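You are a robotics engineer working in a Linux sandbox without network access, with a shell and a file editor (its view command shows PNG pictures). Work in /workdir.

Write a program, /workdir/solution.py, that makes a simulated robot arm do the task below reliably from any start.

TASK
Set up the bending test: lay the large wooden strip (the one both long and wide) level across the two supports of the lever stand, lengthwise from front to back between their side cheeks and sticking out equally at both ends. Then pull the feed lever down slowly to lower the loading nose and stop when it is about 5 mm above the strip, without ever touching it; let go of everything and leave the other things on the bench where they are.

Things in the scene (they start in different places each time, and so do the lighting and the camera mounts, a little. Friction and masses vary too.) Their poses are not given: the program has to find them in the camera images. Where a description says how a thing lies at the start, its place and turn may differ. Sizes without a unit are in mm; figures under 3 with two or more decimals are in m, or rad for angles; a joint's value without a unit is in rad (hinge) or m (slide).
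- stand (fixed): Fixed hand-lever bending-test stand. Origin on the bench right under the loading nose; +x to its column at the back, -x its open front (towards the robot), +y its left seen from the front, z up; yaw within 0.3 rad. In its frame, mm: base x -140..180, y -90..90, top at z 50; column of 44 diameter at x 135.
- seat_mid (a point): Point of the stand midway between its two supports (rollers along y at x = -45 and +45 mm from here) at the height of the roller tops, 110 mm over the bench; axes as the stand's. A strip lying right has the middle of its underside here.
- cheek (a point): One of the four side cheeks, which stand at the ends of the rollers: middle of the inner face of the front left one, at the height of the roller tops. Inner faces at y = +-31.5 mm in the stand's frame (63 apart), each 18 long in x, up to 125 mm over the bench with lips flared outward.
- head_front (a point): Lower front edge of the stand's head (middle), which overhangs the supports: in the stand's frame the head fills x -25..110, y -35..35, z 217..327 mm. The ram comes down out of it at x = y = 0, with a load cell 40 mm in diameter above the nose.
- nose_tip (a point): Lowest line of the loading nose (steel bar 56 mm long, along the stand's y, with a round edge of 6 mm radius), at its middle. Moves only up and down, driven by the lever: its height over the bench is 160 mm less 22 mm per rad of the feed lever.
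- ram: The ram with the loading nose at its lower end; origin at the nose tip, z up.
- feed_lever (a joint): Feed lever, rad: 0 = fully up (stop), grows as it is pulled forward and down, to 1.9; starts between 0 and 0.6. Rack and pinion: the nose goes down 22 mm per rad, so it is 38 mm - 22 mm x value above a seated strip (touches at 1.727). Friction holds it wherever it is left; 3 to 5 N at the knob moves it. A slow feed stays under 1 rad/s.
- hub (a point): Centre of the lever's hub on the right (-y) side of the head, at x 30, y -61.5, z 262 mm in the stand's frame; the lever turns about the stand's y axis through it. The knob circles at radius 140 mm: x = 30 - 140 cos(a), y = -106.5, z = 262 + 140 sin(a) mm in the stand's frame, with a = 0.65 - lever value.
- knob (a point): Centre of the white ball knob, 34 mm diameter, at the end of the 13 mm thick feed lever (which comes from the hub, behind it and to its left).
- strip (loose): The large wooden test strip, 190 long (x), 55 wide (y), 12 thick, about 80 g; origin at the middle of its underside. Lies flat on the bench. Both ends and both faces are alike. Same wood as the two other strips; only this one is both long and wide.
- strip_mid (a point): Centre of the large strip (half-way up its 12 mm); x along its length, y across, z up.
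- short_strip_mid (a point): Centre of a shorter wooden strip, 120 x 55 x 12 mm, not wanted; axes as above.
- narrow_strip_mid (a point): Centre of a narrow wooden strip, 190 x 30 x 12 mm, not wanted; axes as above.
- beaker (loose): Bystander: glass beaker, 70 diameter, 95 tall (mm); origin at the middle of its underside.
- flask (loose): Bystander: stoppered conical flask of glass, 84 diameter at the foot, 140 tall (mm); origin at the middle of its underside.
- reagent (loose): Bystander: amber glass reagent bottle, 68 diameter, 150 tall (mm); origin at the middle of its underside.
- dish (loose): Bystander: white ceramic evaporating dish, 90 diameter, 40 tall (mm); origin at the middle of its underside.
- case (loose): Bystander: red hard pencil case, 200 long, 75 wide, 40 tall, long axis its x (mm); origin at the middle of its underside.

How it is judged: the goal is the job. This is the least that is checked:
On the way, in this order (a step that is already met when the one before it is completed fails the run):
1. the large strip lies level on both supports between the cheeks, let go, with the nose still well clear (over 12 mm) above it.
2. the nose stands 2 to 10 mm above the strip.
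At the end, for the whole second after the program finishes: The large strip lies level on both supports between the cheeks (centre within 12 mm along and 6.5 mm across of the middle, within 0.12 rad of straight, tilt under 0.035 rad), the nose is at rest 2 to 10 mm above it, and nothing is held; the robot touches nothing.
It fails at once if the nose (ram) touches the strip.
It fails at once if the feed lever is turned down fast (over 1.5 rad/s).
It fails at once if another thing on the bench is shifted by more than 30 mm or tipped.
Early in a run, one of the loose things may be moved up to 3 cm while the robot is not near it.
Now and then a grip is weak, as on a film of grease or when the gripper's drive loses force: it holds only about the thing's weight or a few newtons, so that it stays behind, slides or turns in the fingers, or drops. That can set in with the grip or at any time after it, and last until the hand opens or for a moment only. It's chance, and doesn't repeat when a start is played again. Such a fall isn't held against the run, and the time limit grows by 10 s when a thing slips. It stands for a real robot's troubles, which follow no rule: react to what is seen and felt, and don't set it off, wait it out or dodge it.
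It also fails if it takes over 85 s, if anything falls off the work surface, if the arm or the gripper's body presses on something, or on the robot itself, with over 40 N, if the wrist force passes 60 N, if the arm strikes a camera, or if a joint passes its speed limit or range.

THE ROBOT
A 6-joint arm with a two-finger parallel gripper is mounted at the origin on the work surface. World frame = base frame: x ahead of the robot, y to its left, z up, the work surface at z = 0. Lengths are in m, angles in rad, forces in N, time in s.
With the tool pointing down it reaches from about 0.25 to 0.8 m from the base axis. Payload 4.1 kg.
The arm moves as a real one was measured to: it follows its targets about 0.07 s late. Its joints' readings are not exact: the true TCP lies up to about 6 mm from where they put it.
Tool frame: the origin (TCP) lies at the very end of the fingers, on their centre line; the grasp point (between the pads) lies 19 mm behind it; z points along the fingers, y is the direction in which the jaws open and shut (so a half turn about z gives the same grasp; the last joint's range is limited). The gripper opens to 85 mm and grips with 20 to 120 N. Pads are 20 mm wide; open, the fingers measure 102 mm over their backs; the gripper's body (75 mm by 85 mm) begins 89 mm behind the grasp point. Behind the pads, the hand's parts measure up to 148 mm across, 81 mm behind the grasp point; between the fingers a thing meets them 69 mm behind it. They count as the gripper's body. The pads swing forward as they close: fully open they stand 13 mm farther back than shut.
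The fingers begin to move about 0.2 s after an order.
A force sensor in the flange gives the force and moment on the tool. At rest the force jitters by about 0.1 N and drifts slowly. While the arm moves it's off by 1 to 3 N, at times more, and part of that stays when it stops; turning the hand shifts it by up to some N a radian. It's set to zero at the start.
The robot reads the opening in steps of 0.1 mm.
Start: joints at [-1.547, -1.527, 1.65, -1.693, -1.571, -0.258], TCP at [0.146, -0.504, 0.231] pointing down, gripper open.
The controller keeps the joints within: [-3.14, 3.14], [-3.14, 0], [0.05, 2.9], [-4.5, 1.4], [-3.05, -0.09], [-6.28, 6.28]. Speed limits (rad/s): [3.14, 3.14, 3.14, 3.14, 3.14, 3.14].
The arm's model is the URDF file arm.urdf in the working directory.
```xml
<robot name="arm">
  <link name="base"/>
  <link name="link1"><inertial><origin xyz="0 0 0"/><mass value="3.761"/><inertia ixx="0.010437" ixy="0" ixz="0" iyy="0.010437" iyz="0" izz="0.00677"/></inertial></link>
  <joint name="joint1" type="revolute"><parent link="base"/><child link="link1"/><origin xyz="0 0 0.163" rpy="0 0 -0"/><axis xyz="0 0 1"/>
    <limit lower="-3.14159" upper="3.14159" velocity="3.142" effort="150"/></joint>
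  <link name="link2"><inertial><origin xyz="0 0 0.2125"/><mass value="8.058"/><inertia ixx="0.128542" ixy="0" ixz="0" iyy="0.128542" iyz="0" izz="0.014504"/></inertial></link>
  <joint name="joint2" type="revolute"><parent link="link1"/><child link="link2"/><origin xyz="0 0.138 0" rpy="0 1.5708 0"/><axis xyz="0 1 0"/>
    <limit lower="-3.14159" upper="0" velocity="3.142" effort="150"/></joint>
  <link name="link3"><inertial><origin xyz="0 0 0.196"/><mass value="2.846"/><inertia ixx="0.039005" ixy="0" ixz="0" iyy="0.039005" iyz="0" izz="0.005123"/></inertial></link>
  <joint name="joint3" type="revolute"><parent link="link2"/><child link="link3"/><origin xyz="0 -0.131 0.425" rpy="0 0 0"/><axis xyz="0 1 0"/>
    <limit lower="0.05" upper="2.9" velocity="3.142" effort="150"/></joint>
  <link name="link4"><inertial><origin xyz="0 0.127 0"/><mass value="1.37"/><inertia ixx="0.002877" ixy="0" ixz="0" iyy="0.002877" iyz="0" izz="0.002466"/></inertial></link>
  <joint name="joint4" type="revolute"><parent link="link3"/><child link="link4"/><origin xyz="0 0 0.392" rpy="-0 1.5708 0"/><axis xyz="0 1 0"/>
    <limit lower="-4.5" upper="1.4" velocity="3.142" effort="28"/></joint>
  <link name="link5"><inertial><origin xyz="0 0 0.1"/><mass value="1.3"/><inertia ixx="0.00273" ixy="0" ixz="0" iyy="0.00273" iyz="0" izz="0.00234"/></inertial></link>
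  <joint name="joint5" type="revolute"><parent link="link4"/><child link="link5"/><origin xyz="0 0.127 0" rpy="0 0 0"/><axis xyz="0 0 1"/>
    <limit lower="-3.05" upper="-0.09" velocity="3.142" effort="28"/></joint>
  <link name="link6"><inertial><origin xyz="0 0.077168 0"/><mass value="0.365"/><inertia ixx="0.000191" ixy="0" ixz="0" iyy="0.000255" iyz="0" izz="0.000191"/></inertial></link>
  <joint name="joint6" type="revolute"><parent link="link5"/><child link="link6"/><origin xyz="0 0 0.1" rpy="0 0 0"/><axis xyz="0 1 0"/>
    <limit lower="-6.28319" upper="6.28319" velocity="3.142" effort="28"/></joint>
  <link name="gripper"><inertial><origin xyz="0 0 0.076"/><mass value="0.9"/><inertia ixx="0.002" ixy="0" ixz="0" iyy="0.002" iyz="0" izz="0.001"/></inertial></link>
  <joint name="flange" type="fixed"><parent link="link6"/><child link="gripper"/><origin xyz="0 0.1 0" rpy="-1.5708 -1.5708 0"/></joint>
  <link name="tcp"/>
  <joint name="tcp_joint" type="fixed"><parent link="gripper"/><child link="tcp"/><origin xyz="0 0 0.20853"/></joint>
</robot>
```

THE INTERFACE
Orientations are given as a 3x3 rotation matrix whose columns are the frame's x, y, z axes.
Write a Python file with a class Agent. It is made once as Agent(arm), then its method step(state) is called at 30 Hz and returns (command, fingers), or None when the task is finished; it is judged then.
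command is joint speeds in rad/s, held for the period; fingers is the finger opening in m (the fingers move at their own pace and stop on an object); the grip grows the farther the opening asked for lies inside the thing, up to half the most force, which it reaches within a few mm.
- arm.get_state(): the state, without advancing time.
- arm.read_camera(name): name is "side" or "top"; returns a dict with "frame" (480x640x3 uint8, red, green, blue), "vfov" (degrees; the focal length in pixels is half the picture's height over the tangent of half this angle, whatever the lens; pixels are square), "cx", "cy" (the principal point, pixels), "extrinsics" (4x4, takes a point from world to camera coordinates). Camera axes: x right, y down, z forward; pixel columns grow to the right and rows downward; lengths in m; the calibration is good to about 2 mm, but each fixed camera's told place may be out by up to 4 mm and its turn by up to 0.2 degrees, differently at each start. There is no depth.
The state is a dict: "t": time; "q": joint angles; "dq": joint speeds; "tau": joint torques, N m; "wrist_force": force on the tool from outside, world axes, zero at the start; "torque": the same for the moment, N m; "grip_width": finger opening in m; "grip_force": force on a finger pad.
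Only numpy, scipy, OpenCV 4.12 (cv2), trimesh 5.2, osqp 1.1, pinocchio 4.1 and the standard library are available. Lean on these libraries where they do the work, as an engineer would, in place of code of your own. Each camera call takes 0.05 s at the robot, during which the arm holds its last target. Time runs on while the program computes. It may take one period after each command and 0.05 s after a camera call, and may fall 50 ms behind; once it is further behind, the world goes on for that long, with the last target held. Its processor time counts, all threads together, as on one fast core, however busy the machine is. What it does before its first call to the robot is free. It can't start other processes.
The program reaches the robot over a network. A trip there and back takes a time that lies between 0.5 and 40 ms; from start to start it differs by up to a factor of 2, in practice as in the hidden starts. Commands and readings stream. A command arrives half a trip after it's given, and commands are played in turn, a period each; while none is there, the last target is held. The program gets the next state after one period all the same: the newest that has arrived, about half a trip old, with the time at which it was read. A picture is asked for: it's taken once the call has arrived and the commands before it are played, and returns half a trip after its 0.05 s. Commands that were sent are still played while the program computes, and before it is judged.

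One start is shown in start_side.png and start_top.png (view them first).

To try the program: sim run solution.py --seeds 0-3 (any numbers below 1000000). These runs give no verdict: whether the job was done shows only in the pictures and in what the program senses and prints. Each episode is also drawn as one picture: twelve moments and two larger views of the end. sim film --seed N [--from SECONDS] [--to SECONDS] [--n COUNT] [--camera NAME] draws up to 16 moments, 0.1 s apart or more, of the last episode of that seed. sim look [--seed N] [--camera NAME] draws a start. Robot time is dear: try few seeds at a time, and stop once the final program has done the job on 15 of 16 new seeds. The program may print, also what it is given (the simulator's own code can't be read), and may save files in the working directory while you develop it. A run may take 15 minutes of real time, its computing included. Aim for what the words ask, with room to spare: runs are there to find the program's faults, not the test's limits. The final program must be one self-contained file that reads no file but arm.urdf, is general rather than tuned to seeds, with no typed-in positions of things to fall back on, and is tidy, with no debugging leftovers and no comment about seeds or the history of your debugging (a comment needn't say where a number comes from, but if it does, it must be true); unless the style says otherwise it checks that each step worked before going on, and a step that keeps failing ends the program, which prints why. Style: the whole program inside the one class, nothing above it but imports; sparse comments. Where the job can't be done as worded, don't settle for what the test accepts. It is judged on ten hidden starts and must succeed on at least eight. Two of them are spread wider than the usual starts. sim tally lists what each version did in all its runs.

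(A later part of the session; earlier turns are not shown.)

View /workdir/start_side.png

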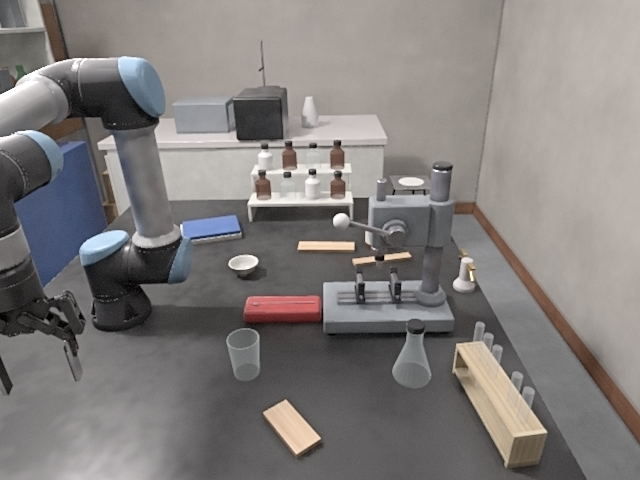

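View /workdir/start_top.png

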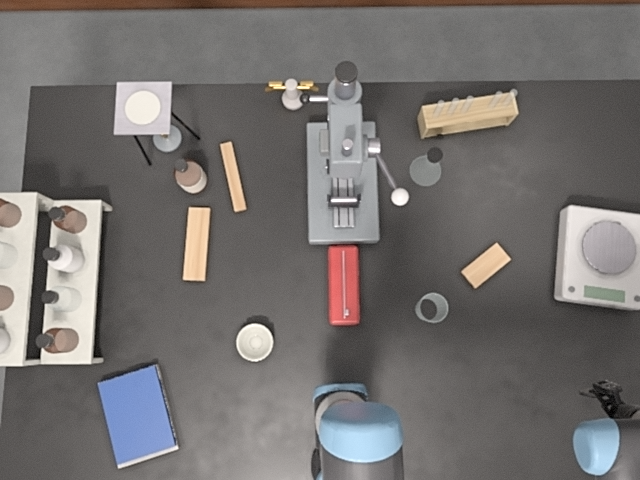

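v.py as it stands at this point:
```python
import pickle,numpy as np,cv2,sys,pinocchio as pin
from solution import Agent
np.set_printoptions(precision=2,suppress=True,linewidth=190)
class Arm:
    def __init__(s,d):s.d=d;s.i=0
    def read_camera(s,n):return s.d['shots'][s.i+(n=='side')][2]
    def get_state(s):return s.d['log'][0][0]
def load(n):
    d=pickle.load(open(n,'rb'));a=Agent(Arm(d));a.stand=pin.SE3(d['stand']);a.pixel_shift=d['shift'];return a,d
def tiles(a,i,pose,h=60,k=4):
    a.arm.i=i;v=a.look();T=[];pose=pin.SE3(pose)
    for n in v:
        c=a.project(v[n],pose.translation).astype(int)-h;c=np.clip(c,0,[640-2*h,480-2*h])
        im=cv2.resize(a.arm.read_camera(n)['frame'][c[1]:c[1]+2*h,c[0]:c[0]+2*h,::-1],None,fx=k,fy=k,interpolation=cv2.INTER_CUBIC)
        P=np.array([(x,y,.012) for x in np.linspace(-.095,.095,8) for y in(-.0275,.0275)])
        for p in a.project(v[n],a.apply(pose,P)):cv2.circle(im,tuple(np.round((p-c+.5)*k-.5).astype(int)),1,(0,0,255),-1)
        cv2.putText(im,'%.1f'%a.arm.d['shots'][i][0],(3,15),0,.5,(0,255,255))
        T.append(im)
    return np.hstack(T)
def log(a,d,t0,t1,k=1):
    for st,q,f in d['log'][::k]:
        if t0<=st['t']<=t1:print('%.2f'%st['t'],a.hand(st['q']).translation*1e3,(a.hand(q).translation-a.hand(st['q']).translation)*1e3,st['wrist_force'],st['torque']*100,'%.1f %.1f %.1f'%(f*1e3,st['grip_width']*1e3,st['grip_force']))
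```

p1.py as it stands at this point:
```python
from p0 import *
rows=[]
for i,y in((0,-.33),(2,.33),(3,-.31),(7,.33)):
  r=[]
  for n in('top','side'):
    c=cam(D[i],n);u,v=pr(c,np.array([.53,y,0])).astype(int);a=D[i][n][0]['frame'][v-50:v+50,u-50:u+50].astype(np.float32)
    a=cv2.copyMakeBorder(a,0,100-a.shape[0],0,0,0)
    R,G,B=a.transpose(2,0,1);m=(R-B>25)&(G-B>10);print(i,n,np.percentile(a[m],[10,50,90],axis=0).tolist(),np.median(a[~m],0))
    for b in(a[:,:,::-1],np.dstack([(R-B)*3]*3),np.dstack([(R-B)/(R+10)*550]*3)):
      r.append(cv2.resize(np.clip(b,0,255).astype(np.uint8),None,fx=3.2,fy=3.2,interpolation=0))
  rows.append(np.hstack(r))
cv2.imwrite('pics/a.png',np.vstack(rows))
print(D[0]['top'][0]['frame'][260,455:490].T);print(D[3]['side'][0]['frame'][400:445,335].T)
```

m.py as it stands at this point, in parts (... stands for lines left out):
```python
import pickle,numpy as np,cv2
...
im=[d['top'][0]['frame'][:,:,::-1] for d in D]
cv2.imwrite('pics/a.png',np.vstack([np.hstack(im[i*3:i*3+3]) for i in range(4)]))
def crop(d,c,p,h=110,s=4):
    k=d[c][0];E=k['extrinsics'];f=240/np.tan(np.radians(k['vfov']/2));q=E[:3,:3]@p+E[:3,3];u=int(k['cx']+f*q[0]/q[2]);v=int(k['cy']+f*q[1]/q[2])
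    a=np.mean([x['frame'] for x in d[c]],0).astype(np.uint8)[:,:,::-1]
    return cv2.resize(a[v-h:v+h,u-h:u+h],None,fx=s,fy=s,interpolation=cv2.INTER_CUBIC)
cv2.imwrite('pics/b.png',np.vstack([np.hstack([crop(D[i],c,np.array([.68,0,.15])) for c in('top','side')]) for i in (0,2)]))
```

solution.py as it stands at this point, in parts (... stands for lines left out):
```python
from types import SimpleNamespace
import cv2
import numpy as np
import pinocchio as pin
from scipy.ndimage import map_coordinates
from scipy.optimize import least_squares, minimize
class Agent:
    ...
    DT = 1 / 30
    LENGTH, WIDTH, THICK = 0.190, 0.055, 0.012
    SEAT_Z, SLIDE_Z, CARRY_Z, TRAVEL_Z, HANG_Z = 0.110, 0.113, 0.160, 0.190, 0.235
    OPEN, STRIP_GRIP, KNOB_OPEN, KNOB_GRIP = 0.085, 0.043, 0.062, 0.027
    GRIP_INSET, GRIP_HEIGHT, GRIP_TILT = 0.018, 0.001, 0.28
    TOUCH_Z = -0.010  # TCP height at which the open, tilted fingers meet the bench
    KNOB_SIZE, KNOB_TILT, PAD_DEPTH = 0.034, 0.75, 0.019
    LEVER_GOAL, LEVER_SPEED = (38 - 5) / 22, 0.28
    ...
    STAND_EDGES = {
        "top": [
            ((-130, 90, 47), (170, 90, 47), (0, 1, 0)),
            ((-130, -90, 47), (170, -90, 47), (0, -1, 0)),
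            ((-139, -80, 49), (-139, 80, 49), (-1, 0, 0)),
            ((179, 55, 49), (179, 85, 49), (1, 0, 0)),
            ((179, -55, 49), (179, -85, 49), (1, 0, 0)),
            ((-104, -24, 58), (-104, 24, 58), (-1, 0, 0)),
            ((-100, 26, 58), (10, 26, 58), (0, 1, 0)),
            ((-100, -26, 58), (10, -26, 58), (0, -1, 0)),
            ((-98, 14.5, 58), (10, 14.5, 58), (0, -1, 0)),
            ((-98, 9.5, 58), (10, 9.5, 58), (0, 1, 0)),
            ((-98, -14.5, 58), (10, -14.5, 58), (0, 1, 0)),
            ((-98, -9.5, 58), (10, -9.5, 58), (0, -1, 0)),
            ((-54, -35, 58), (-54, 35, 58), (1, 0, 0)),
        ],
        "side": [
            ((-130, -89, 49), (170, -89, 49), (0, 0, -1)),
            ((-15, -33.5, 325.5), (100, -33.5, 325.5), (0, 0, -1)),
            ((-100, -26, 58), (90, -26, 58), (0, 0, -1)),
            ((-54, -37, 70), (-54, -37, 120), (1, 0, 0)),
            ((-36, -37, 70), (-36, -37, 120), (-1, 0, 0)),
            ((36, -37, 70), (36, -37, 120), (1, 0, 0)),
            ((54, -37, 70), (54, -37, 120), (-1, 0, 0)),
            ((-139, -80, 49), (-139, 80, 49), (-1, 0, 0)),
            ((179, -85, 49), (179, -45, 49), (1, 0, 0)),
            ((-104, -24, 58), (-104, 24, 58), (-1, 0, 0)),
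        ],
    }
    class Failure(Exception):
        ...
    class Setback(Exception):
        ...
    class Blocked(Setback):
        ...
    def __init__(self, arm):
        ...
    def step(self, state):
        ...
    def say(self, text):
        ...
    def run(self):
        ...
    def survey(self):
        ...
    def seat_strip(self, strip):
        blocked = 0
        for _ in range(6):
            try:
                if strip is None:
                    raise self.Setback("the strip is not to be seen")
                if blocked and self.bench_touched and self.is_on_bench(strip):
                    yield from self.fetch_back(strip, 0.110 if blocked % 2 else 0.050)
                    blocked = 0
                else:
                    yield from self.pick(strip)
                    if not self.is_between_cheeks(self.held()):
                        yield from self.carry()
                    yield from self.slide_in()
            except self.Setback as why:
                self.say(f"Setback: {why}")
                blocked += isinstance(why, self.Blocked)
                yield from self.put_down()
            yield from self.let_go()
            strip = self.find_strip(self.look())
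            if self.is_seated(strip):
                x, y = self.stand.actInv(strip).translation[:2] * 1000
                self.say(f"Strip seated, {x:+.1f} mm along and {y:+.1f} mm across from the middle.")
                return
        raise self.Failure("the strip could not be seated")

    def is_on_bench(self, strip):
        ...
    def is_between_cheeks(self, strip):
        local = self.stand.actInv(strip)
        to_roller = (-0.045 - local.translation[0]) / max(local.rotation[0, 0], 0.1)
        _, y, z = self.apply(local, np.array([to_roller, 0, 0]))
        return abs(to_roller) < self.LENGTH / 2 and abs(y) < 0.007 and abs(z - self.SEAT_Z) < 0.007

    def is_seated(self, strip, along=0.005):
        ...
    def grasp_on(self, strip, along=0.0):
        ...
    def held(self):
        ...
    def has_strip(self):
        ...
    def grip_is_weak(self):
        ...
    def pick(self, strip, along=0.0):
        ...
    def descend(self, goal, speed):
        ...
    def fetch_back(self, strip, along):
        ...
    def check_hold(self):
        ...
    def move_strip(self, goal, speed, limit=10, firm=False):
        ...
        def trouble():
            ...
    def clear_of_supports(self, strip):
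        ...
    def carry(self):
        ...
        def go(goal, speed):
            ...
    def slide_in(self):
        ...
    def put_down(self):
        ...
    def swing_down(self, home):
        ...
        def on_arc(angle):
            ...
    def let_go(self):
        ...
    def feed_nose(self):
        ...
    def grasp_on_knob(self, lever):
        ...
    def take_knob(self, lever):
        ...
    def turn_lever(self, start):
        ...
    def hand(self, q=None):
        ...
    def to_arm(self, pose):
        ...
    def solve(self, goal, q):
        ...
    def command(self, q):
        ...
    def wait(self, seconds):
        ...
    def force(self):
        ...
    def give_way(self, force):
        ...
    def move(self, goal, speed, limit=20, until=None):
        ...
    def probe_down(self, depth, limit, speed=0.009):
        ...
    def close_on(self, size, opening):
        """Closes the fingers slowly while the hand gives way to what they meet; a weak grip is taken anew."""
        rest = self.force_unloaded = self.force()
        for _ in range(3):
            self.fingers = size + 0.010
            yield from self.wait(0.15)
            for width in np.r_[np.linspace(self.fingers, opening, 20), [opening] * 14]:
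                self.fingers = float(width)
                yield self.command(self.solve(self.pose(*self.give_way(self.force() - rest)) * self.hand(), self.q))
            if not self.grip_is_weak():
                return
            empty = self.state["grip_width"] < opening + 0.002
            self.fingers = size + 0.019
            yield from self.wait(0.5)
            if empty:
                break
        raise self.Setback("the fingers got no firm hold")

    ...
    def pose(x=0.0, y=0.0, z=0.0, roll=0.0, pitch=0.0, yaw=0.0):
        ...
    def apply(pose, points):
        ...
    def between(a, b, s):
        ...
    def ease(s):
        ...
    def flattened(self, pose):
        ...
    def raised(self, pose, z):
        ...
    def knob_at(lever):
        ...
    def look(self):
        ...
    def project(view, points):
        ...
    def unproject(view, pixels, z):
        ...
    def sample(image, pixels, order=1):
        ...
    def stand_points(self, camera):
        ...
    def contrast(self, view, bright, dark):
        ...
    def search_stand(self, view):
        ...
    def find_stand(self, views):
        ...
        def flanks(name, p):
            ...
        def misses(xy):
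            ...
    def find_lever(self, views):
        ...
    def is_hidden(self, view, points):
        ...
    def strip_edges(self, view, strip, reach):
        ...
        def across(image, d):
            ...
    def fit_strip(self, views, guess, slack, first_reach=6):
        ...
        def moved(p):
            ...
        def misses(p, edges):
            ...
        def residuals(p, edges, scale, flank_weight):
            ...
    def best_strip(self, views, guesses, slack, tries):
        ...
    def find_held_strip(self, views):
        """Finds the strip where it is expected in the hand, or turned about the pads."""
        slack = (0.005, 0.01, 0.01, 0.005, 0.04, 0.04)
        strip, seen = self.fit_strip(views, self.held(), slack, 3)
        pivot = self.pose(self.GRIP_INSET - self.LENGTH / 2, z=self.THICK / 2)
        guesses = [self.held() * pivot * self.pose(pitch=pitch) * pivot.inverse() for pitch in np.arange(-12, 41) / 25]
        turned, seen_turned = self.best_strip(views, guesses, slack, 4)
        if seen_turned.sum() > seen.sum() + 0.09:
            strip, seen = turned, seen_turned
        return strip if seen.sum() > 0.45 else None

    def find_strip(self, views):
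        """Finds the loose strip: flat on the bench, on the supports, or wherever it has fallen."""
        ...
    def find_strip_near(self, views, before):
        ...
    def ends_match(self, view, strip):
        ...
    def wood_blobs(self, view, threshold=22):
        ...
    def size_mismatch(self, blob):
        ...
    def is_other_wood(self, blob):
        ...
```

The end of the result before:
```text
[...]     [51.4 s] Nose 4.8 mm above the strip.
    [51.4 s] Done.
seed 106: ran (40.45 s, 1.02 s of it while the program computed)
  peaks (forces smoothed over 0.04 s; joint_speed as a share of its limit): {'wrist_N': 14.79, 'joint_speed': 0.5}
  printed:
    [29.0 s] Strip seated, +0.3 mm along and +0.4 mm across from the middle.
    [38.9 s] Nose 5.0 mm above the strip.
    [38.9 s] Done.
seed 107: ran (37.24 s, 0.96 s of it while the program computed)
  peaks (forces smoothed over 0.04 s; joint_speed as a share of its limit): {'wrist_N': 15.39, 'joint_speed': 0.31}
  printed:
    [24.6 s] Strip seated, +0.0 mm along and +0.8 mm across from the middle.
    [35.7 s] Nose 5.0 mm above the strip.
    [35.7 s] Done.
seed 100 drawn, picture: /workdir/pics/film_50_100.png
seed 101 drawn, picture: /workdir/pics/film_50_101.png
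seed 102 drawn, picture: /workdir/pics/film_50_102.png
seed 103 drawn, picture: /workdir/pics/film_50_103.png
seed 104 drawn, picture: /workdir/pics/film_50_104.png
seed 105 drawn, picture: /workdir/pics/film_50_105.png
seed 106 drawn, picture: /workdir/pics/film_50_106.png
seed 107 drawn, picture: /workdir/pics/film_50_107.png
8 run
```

```bash
cd /workdir; sim film --seed 105 --from 19 --to 30 --n 12 --camera side
```

View /workdir/pics/film_50_105.png

View /workdir/pics/film_50_102.png

```text
picture: /workdir/pics/part_1_105.png
```

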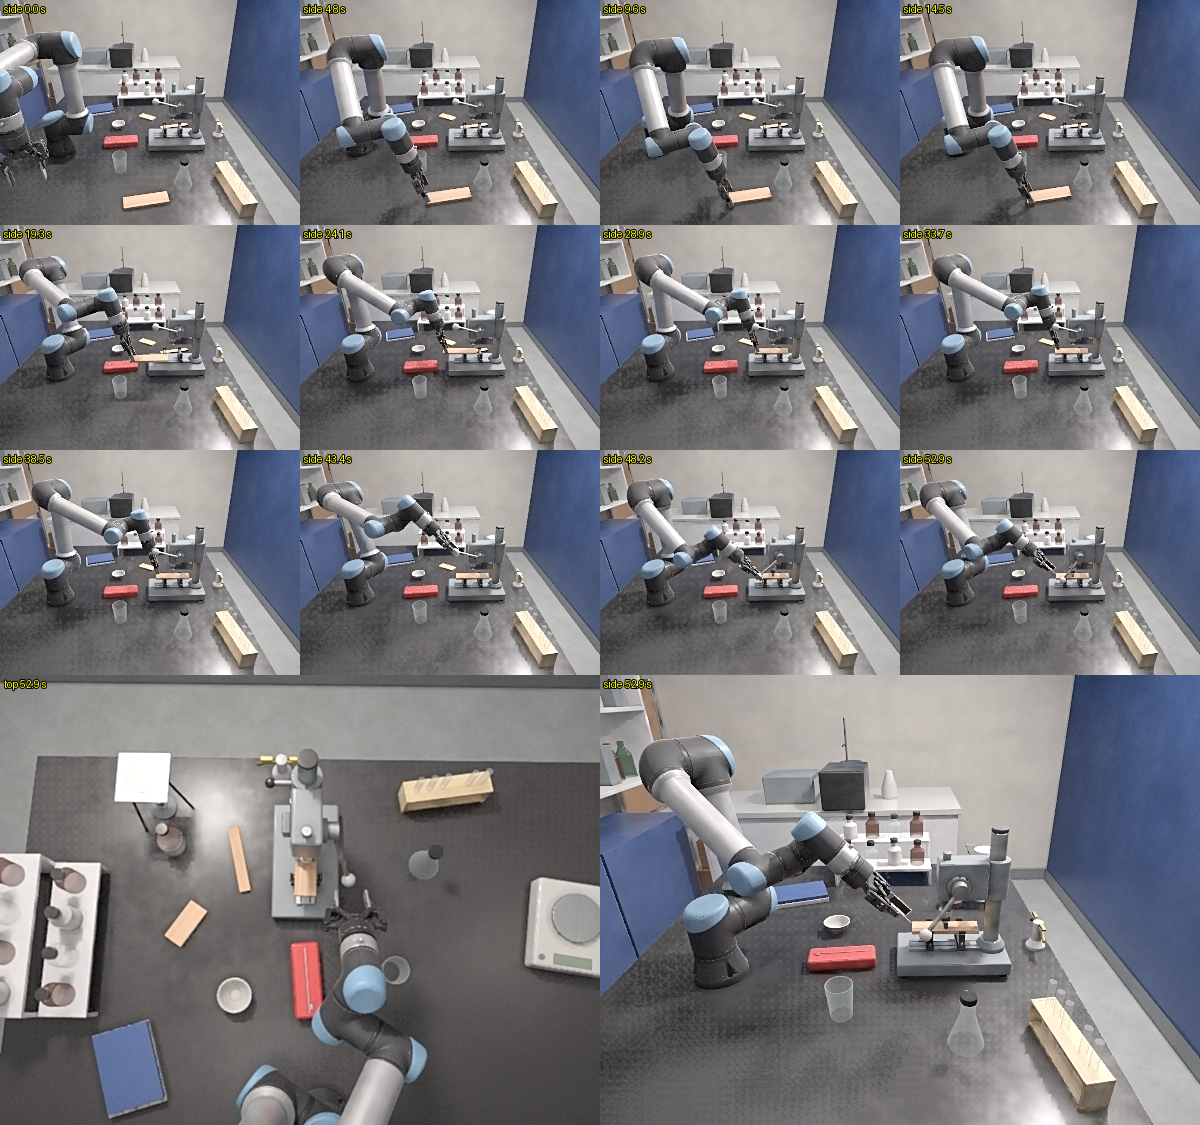

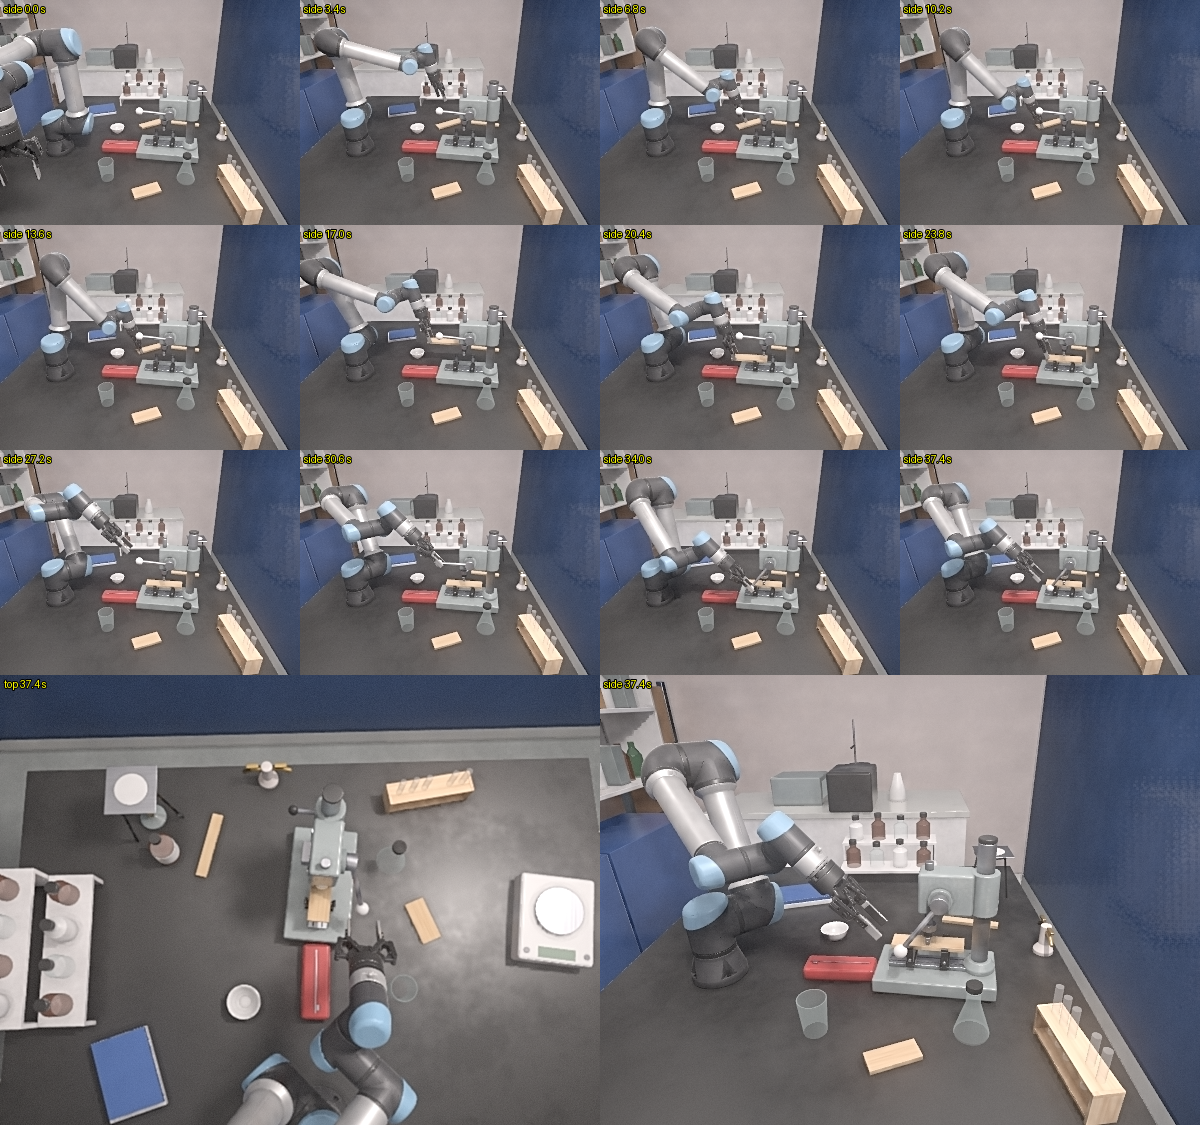

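```bash
cd /workdir; sed 's/^VERB=True/VERB=False/' devtail.py | cat solution.py - > dev.py; sim run dev.py --seeds 105; python - $(ls -t data/r_*|head -1) <<'E'
from v import *
np.set_printoptions(precision=1)
a,d=load(sys.argv[1]);F={};T=[]
for i,g,r in d['fits']:F.setdefault(i,r)
for i in list(F)[1:]:
    s=pin.SE3(F[i]);r=a.stand.actInv(s);print('%.1f'%d['shots'][i][0],r.translation*1e3,pin.rpy.matrixToRpy(r.rotation)*1e3,s.actInv(a.hand(d['shots'][i][3])).translation*1e3);T.append(tiles(a,i,F[i]))
T=T[6:10];cv2.imwrite('pics/a.png',np.hstack([np.vstack(T[:2]),np.vstack(T[2:])]))
E
```

View /workdir/pics/a.png

View /workdir/pics/part_1_105.png

```text
seed 105: ran (48.81 s, 1.38 s of it while the program computed)
  peaks (forces smoothed over 0.04 s; joint_speed as a share of its limit): {'wrist_N': 18.9, 'joint_speed': 0.47}
  printed:
    [35.9 s] Strip seated, -0.2 mm along and +0.5 mm across from the middle.
    [47.1 s] Nose 4.6 mm above the strip.
    [47.1 s] Done.
    data/r_656_1051.pkl
seed 105 drawn, picture: /workdir/pics/film_51_105.png
1 run
11.7 [-134.7 -398.9   -3. ] [  0.6   1.  143.3] [-78.   -3.5   3.5]
12.5 [-135.3 -398.3   31. ] [  1.1   9.4 143.1] [-77.7  -4.3   3.9]
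13.7 [-135.1 -397.7  160.5] [  0.3   1.6 142.7] [-77.9  -4.8   3.3]
15.6 [-133.6 -158.3  163. ] [ 1.5 -0.6 -2.6] [-76.2  -6.7   0.3]
17.2 [-128.5    0.2  147.5] [ 0.7 -7.4  9.9] [-74.8  -6.2  -0.7]
17.9 [-117.5    0.1  129.9] [ 0.5 -9.9 -0.2] [-75.3  -6.3   1.2]
18.7 [-117.6   -0.   113.9] [ 0.4 10.  -5.1] [-75.2  -6.6  -0.4]
20.1 [-66.7   0.2 113.2] [ 0.6 -3.9 -0.1] [-80.5  -6.9  -0.3]
20.8 [-77.4   0.  112.8] [0.8 0.8 2.3] [-75.1  -6.7  -0.2]
21.5 [-65.5  -0.  113.1] [ 0.6  3.1 -0.4] [-81.5  -6.7  -0.6]
26.5 [ -6.1   0.3 110.9] [ 2.8  2.5 -1.9] [-251.5  -20.8   98.5]
28.2 [ -6.1   0.2 110.7] [12.4 -2.5  0.7] [-76.8  -5.3  40.3]
35.9 [ -0.2   0.5 110.9] [ 3.4  2.5 -7.8] [-257.2  -22.3   98.5]
47.1 [ -0.1   0.8 110.8] [ 2.8  6.7 -3.9] [-103.3 -113.6   89.6]
```

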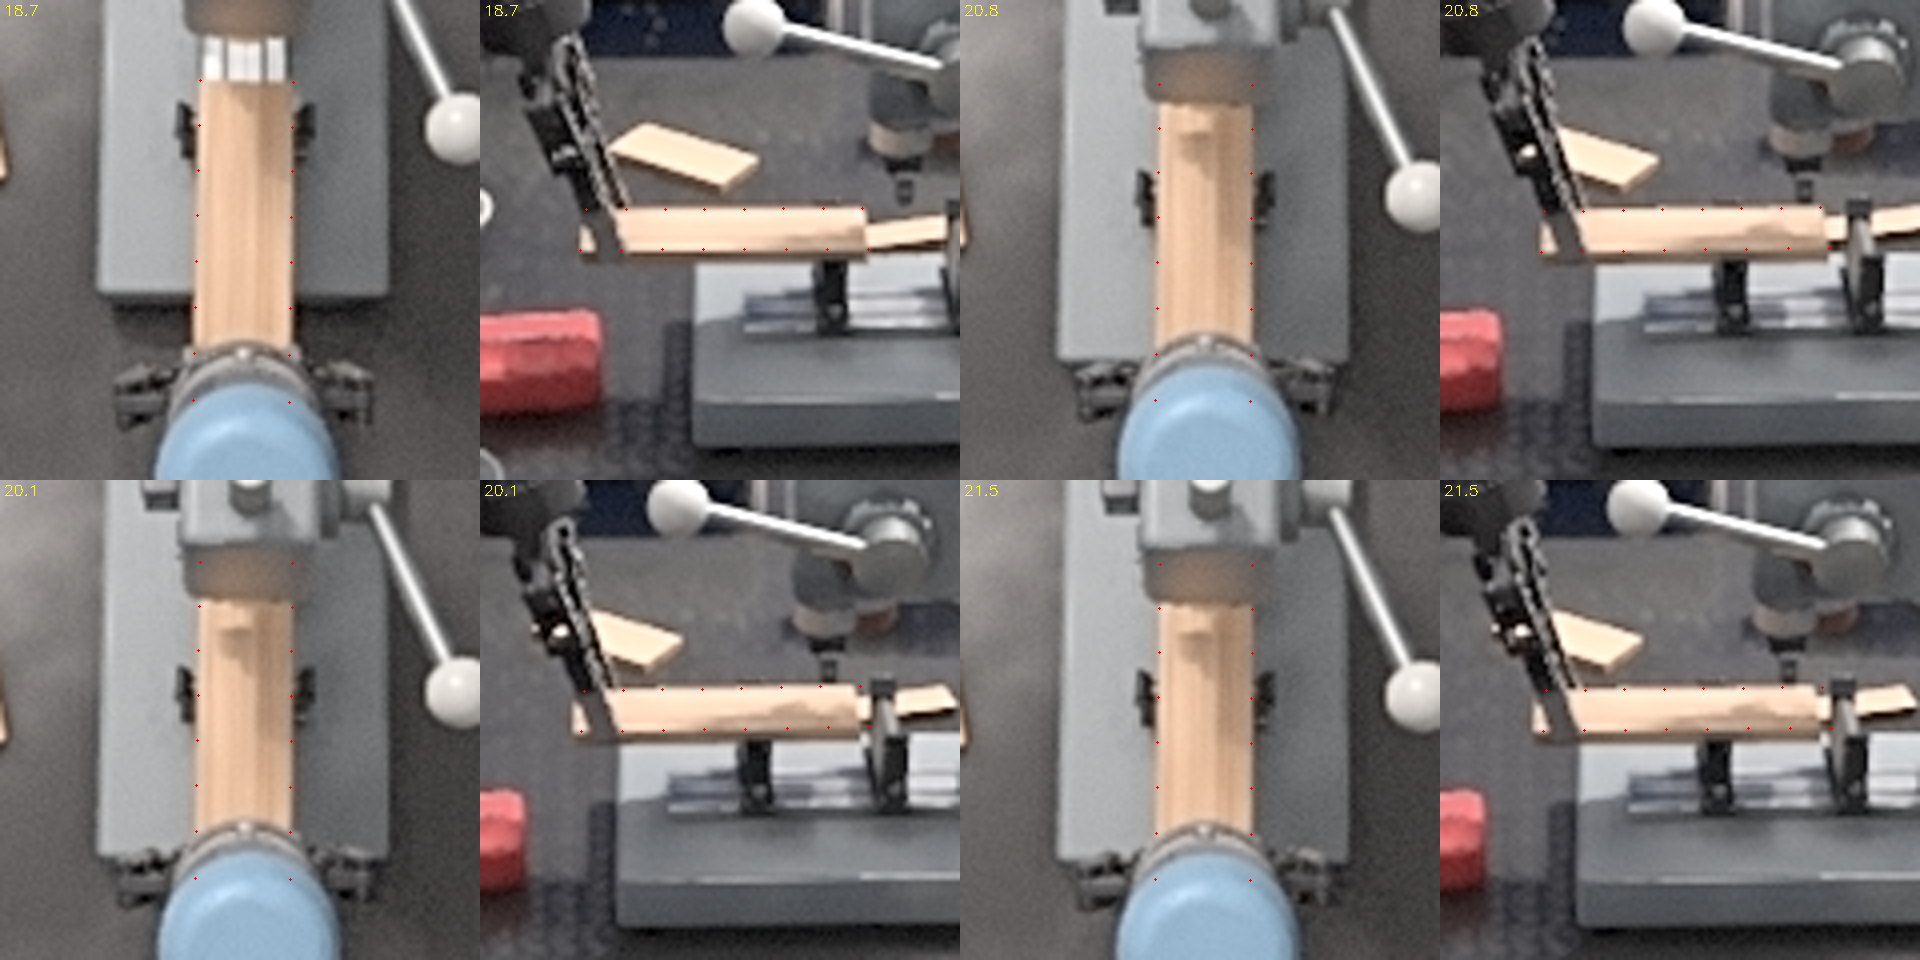

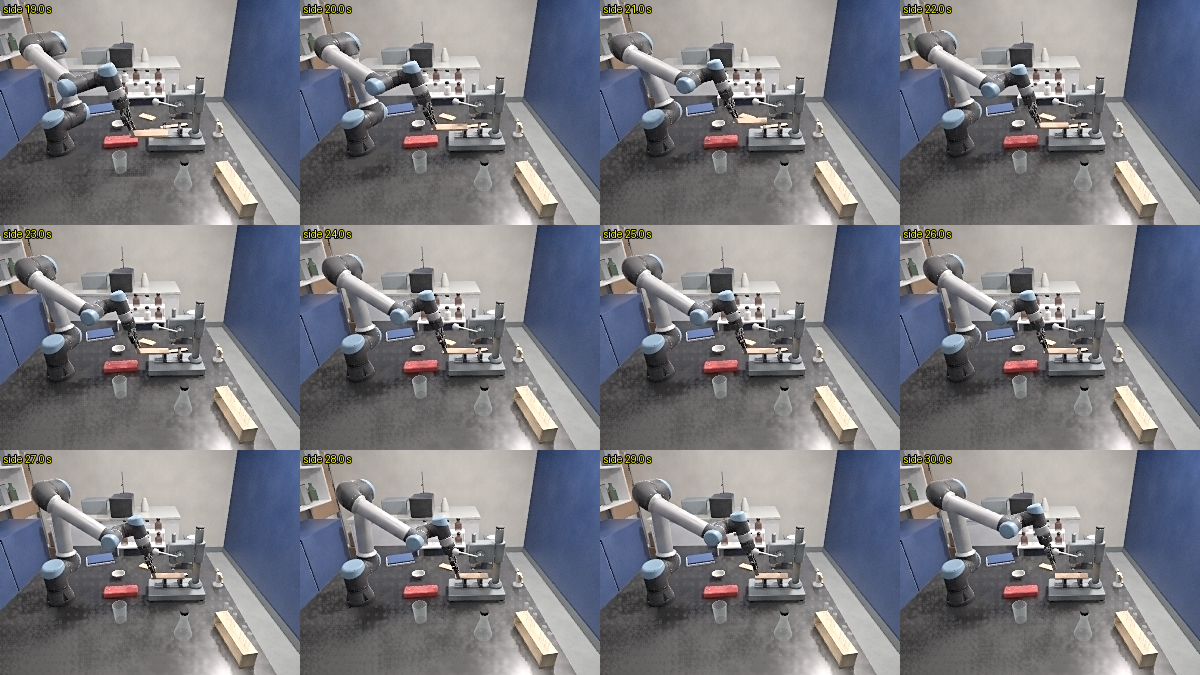

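```bash
cd /workdir; python - <<'E'
s=open('solution.py').read()
def rep(a,b):
    global s
    assert a in s,a
    s=s.replace(a,b)
rep('''            strip, seen = turned, seen_turned
''','''            strip, seen = turned, seen_turned
        if self.is_hidden(views["top"], self.apply(strip, np.array([[self.LENGTH / 2, 0, self.THICK]])))[0]:
            # The side view alone cannot tell the far end from wood lying behind it.
            strip = strip * self.pose(strip.actInv(self.held()).translation[0] * self.is_between_cheeks(strip))
''')
rep('''        if self.is_hidden(views["top"], self.apply(strip, np.array([[self.LENGTH / 2, 0, self.THICK]])))[0]:
''','''        far_end = self.apply(strip, np.array([[self.LENGTH / 2, 0, self.THICK]]))
        if self.is_between_cheeks(strip) and self.is_hidden(views["top"], far_end)[0]:
''')
rep('.translation[0] * self.is_between_cheeks(strip))','.translation[0])')
rep('''across from the middle.")
                return
''','''across from the middle.")
                return
            self.say("The strip is not seated yet.")
''')
rep('''            empty = self.state''','''            self.say("The grip feels weak.")
            empty = self.state''')
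open('solution.py','w').write(s)
E
sim run solution.py --seeds 200-215 | grep -v 'printed\|drawn' | sed 's/peaks.*: {/{/'
```

```text
seed 200: ran (39.72 s, 1.11 s of it while the program computed)
  {'wrist_N': 15.26, 'joint_speed': 0.5}
    [27.6 s] Strip seated, -0.5 mm along and +0.4 mm across from the middle.
    [38.2 s] Nose 4.9 mm above the strip.
    [38.2 s] Done.
seed 201: ran (38.8 s, 1.02 s of it while the program computed)
  {'wrist_N': 15.53, 'joint_speed': 0.5}
    [26.7 s] Strip seated, -0.5 mm along and +0.1 mm across from the middle.
    [37.2 s] Nose 5.1 mm above the strip.
    [37.2 s] Done.
seed 202: ran (41.33 s, 1.09 s of it while the program computed)
  {'wrist_N': 16.32, 'joint_speed': 0.5}
    [28.4 s] Strip seated, -0.3 mm along and +0.2 mm across from the middle.
    [39.8 s] Nose 4.8 mm above the strip.
    [39.8 s] Done.
seed 203: ran (38.89 s, 0.9 s of it while the program computed)
  {'wrist_N': 14.26, 'joint_speed': 0.46}
    [25.9 s] Strip seated, -0.7 mm along and +0.6 mm across from the middle.
    [37.3 s] Nose 5.0 mm above the strip.
    [37.3 s] Done.
seed 204: ran (40.99 s, 1.25 s of it while the program computed)
  {'wrist_N': 15.36, 'joint_speed': 0.49}
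    [27.2 s] Strip seated, -0.4 mm along and +0.5 mm across from the middle.
    [39.4 s] Nose 4.7 mm above the strip.
    [39.4 s] Done.
seed 205: ran (39.68 s, 1.07 s of it while the program computed)
  {'wrist_N': 14.2, 'joint_speed': 0.51}
    [27.0 s] Strip seated, -0.7 mm along and +0.0 mm across from the middle.
    [38.1 s] Nose 4.5 mm above the strip.
    [38.1 s] Done.
seed 206: ran (36.11 s, 0.94 s of it while the program computed)
  {'wrist_N': 16.42, 'joint_speed': 0.4}
    [24.7 s] Strip seated, +0.3 mm along and +0.8 mm across from the middle.
    [34.6 s] Nose 4.8 mm above the strip.
    [34.6 s] Done.
seed 207: ran (38.74 s, 1.25 s of it while the program computed)
  {'wrist_N': 20.09, 'joint_speed': 0.49}
    [27.1 s] Strip seated, +0.4 mm along and +1.1 mm across from the middle.
    [37.2 s] Nose 4.5 mm above the strip.
    [37.2 s] Done.
seed 208: ran (39.49 s, 1.04 s of it while the program computed)
  {'wrist_N': 14.7, 'joint_speed': 0.5}
    [28.0 s] Strip seated, -0.3 mm along and -0.2 mm across from the middle.
    [37.9 s] Nose 4.9 mm above the strip.
    [37.9 s] Done.
seed 209: ran (36.58 s, 0.95 s of it while the program computed)
  {'wrist_N': 17.25, 'joint_speed': 0.29}
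    [24.9 s] Strip seated, +0.8 mm along and +0.3 mm across from the middle.
    [35.0 s] Nose 4.8 mm above the strip.
    [35.0 s] Done.
seed 210: ran (40.08 s, 0.95 s of it while the program computed)
  {'wrist_N': 18.16, 'joint_speed': 0.47}
    [26.3 s] Strip seated, +0.2 mm along and +0.4 mm across from the middle.
    [38.5 s] Nose 4.5 mm above the strip.
    [38.5 s] Done.
seed 211: ran (37.48 s, 0.92 s of it while the program computed)
  {'wrist_N': 19.7, 'joint_speed': 0.5}
    [24.4 s] Strip seated, +0.0 mm along and +0.8 mm across from the middle.
    [35.9 s] Nose 5.0 mm above the strip.
    [35.9 s] Done.
seed 212: ran (38.11 s, 0.84 s of it while the program computed)
  {'wrist_N': 18.91, 'joint_speed': 0.33}
    [24.6 s] Strip seated, -0.1 mm along and +0.8 mm across from the middle.
    [36.5 s] Nose 5.2 mm above the strip.
    [36.5 s] Done.
seed 213: ran (41.05 s, 1.07 s of it while the program computed)
  {'wrist_N': 19.08, 'joint_speed': 0.5}
    [28.3 s] Strip seated, -0.2 mm along and +0.8 mm across from the middle.
    [39.5 s] Nose 4.4 mm above the strip.
    [39.5 s] Done.
seed 214: stopped at 85.00 s: out of time (85.0 s, 2.14 s of it while the program computed)
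  {'wrist_N': 14.48, 'joint_speed': 0.49}
    [16.9 s] Setback: the strip has turned in the fingers
    [27.2 s] The strip is not seated yet.
    [36.6 s] Setback: the strip has turned in the fingers
    [40.6 s] The strip is not seated yet.
    [50.0 s] Setback: the strip has turned in the fingers
    [54.0 s] The strip is not seated yet.
    [66.0 s] Setback: the strip has turned in the fingers
    [76.4 s] The strip is not seated yet.
seed 215: ran (38.5 s, 0.96 s of it while the program computed)
  {'wrist_N': 18.0, 'joint_speed': 0.5}
    [25.7 s] Strip seated, +1.3 mm along and +1.5 mm across from the middle.
    [36.9 s] Nose 4.8 mm above the strip.
    [36.9 s] Done.
16 run
```

```bash
cd /workdir; ls pics/*_214.png; sim film --seed 214 --from 13.5 --to 17.5 --n 6 --camera side; sim film --seed 214 --from 35.4 --to 37 --n 4 --camera side; python - <<'E'
import cv2,glob,numpy as np
T=[]
for s in range(200,216):
    im=cv2.imread(glob.glob(f'pics/film_*_{s}.png')[0]);t=np.hstack([im[740:1060,130:470],im[790:1110,770:1110]]);t=cv2.resize(t,None,fx=.74,fy=.74,interpolation=cv2.INTER_AREA);cv2.putText(t,str(s),(3,15),0,.5,(0,255,255));T.append(t)
cv2.imwrite('pics/a.png',np.vstack([np.hstack(T[i*4:i*4+4]) for i in range(4)]))
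cv2.imwrite('pics/b.png',np.vstack([cv2.resize(i,(1200,i.shape[0]*1200//i.shape[1])) for i in map(cv2.imread,glob.glob('pics/film_*_214.png')+sorted(glob.glob('pics/part_*_214.png')))]))
E
```

View /workdir/pics/a.png

View /workdir/pics/b.png

```text
pics/film_67_214.png
picture: /workdir/pics/part_2_214.png
picture: /workdir/pics/part_3_214.png
```

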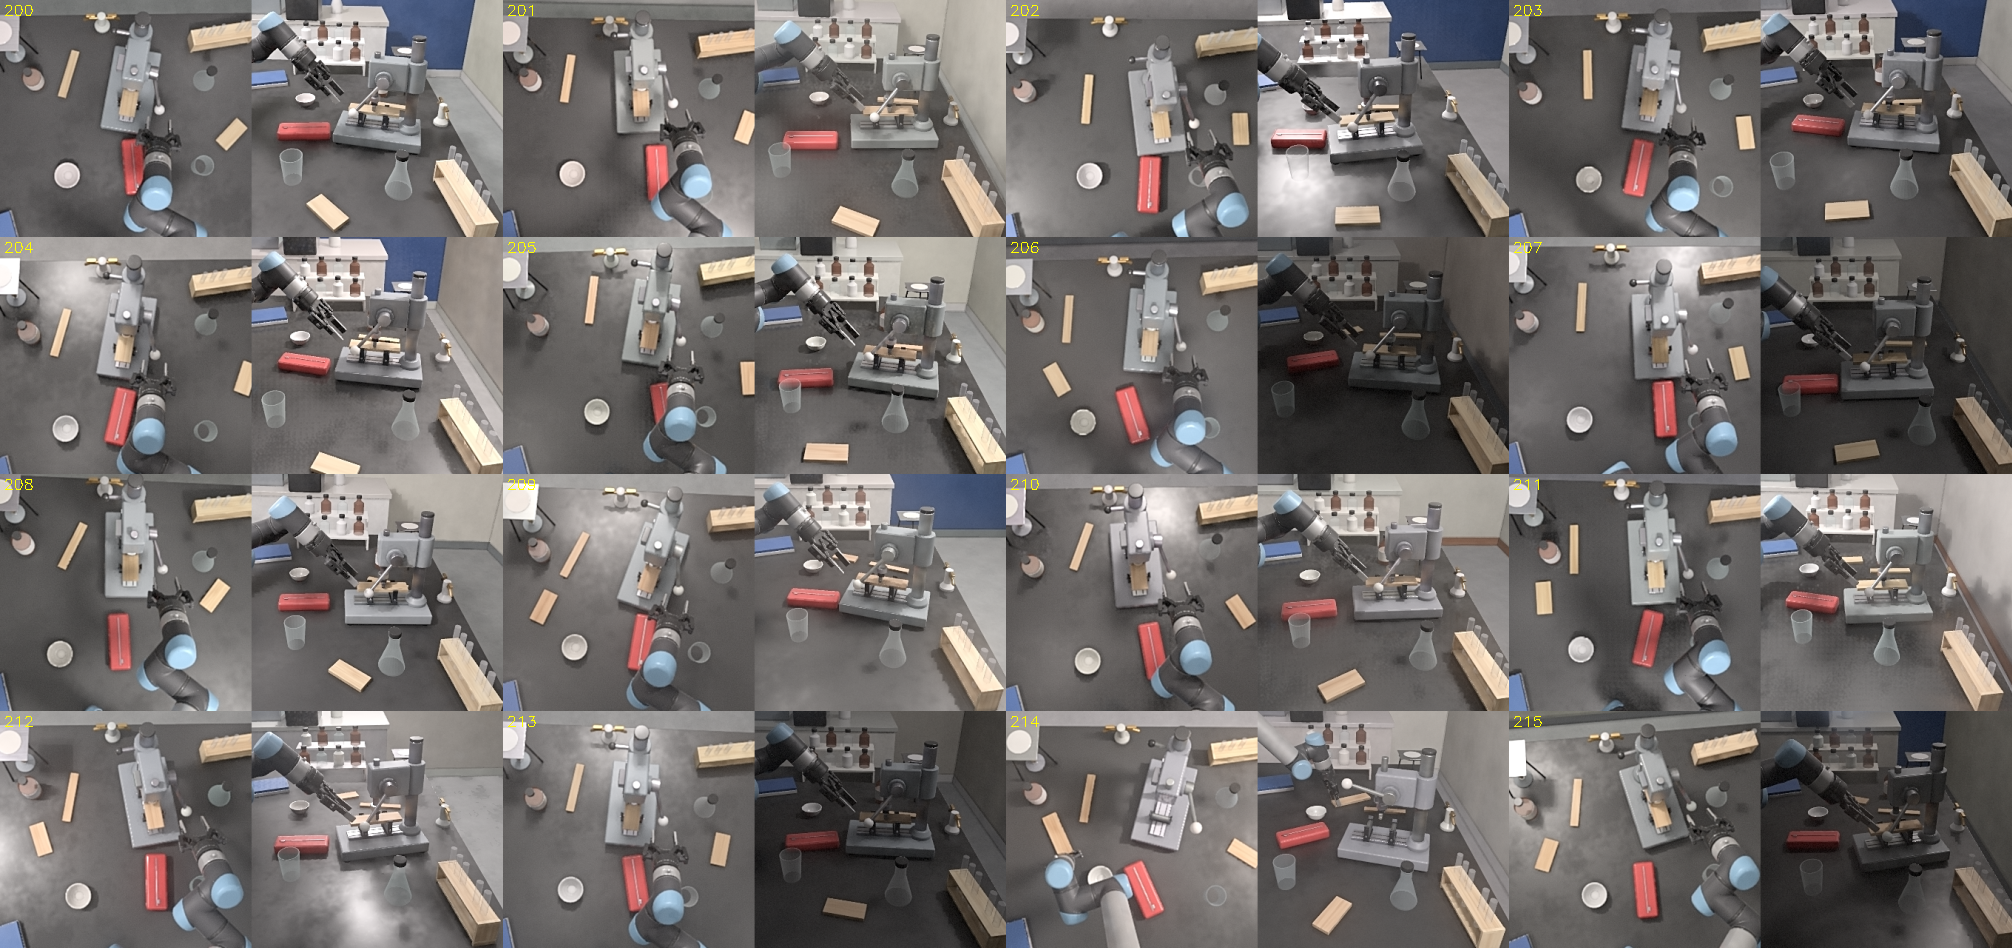

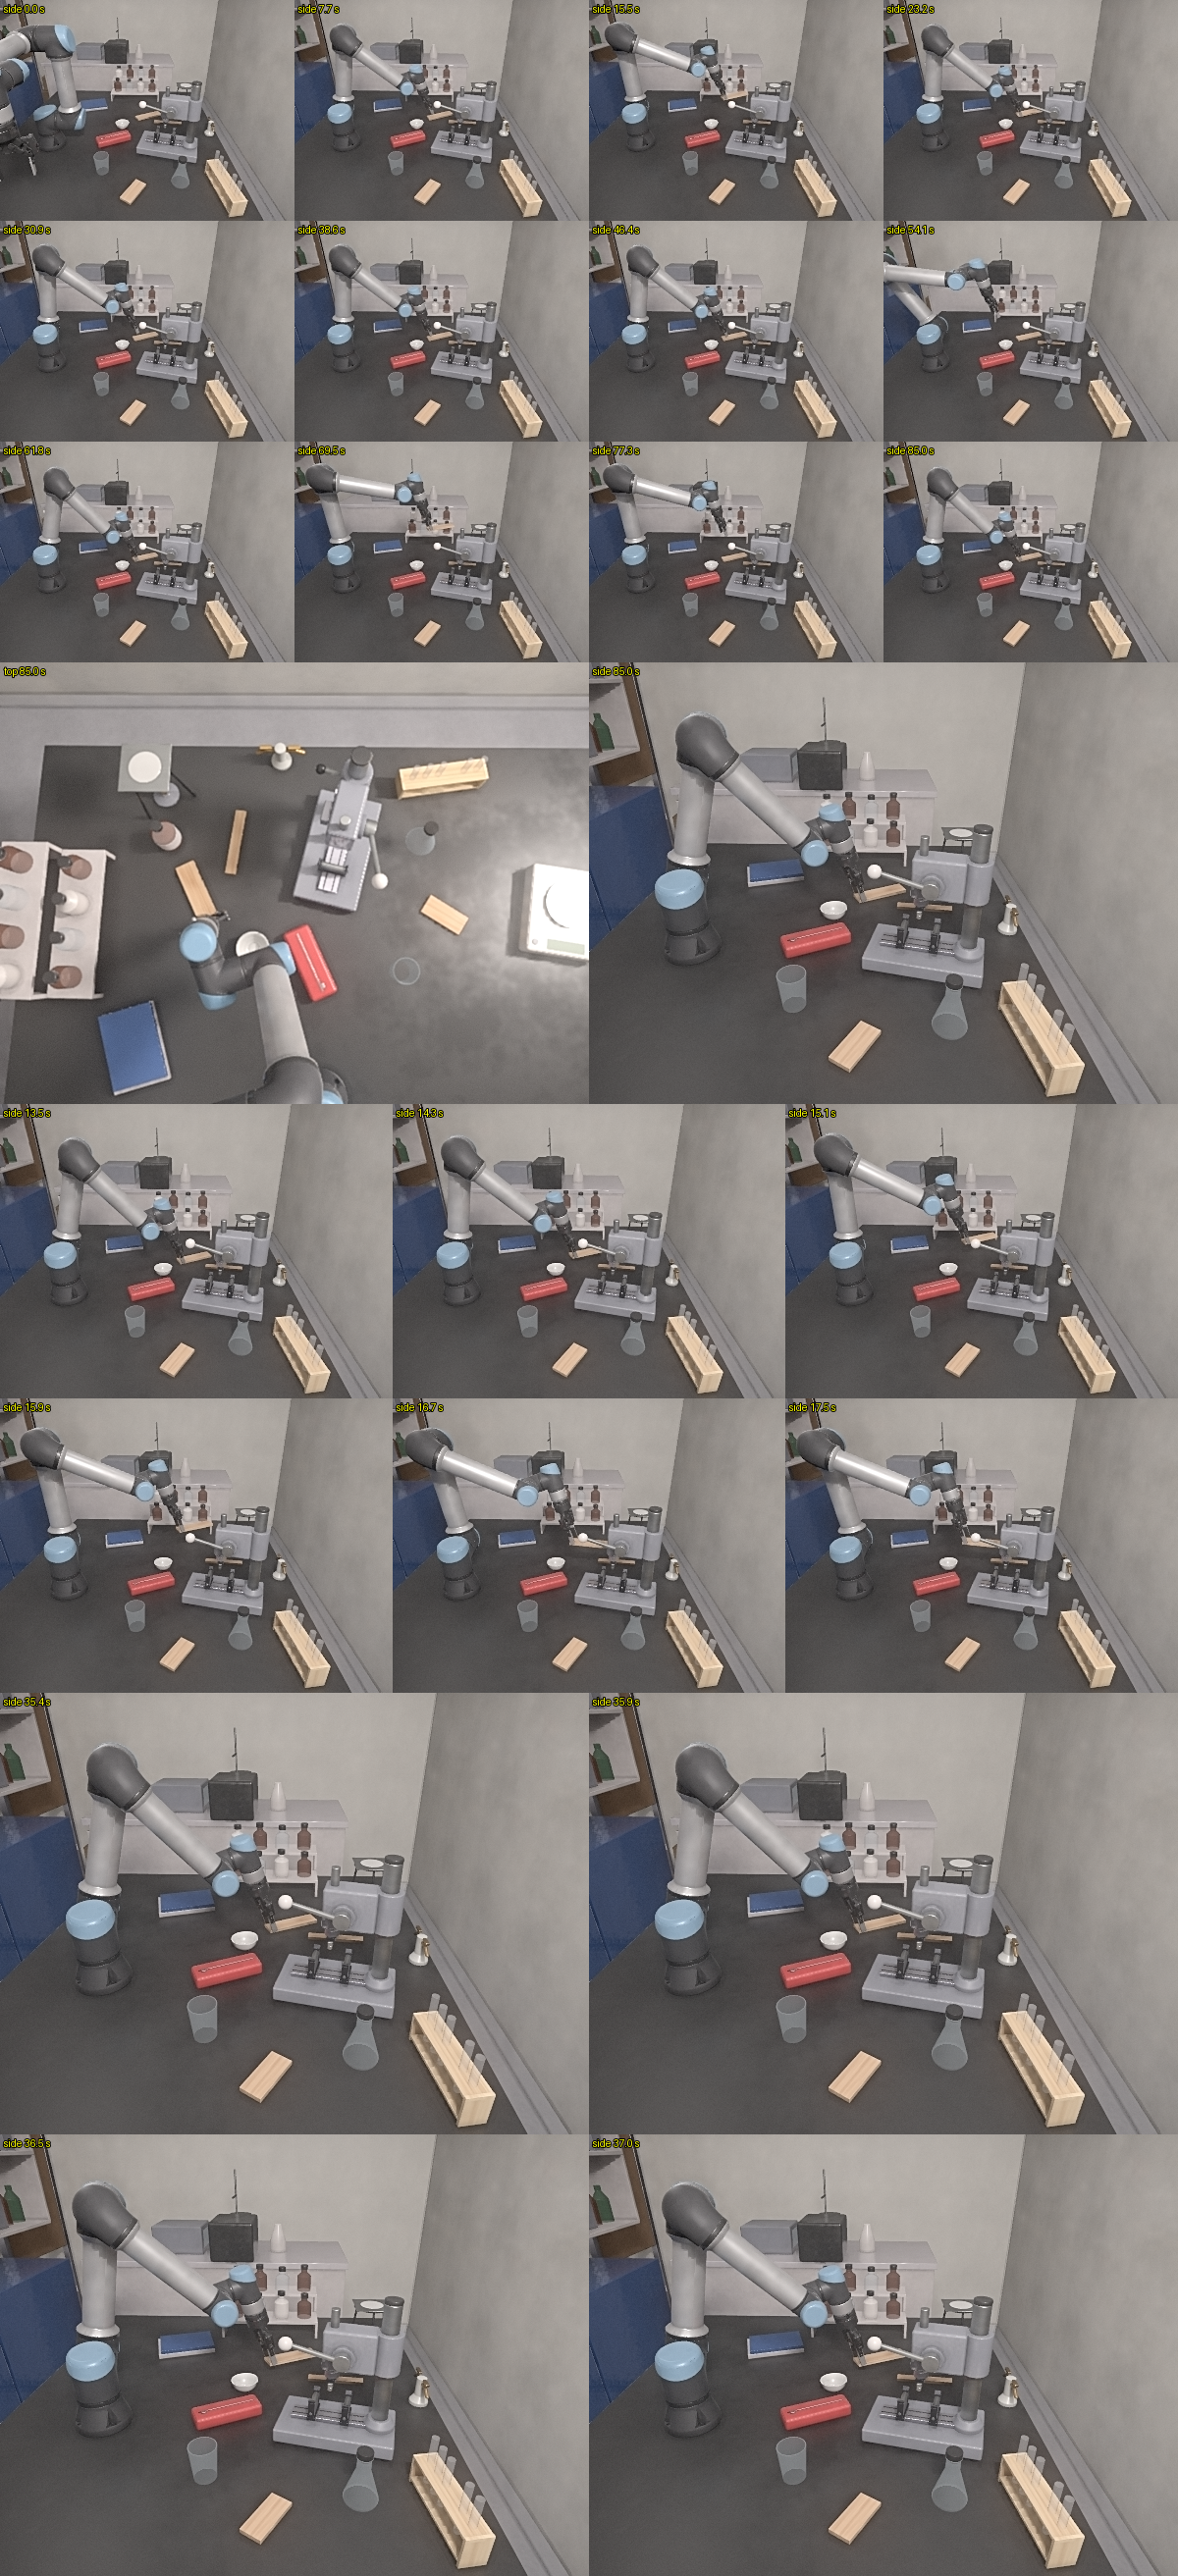

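```bash
cd /workdir; sim tally; grep -n -i 'seed\|dbg\|pickle\|open(' solution.py; grep -n '^[^ ]' solution.py; wc -l solution.py; mkdir -p dev; mv grab.py m.py p0.py p1.py t.py t2.py v.py reg.py dev.py devtail.py inject.py data dev/; ls
```

```text
version 1, grab.py: 12 runs, on seeds 0-11; peak wrist force 0 N, highest fall 0 mm
version 2, dev.py: 2 runs, on seeds 0-1; peak wrist force 16 N, highest fall 0 mm
version 3, dev.py: 3 runs, on seeds 2-3,6; peak wrist force 17 N, highest fall 0 mm
version 4, dev.py: 8 runs, on seeds 0-7; peak wrist force 70 N, highest fall 36 mm
version 5, dev.py: 4 runs, on seeds 1,4-6; peak wrist force 32 N, highest fall 36 mm
version 6, dev.py: 4 runs, on seeds 1,4-6; peak wrist force 20 N, highest fall 8 mm
version 7, dev.py: 6 runs, on seeds 20-25; peak wrist force 18 N, highest fall 0 mm
version 8, dev.py: 2 runs, on seeds 4-5; peak wrist force 20 N, highest fall 0 mm
version 9, dev.py: 1 runs, on seeds 5; peak wrist force 26 N, highest fall 41 mm
version 10, solution.py: 8 runs, on seeds 100-107; peak wrist force 19 N, highest fall 0 mm
version 11, dev.py: 1 runs, on seeds 105; peak wrist force 19 N, highest fall 0 mm
version 12, solution.py as it stands: 16 runs, on seeds 200-215; peak wrist force 20 N, highest fall 1 mm
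1:from types import SimpleNamespace
3:import cv2
4:import numpy as np
5:import pinocchio as pin
6:from scipy.ndimage import map_coordinates
7:from scipy.optimize import least_squares, minimize
10:class Agent:
789 solution.py
arm.urdf
dev
pics
solution.py
start_side.png
start_top.png
```

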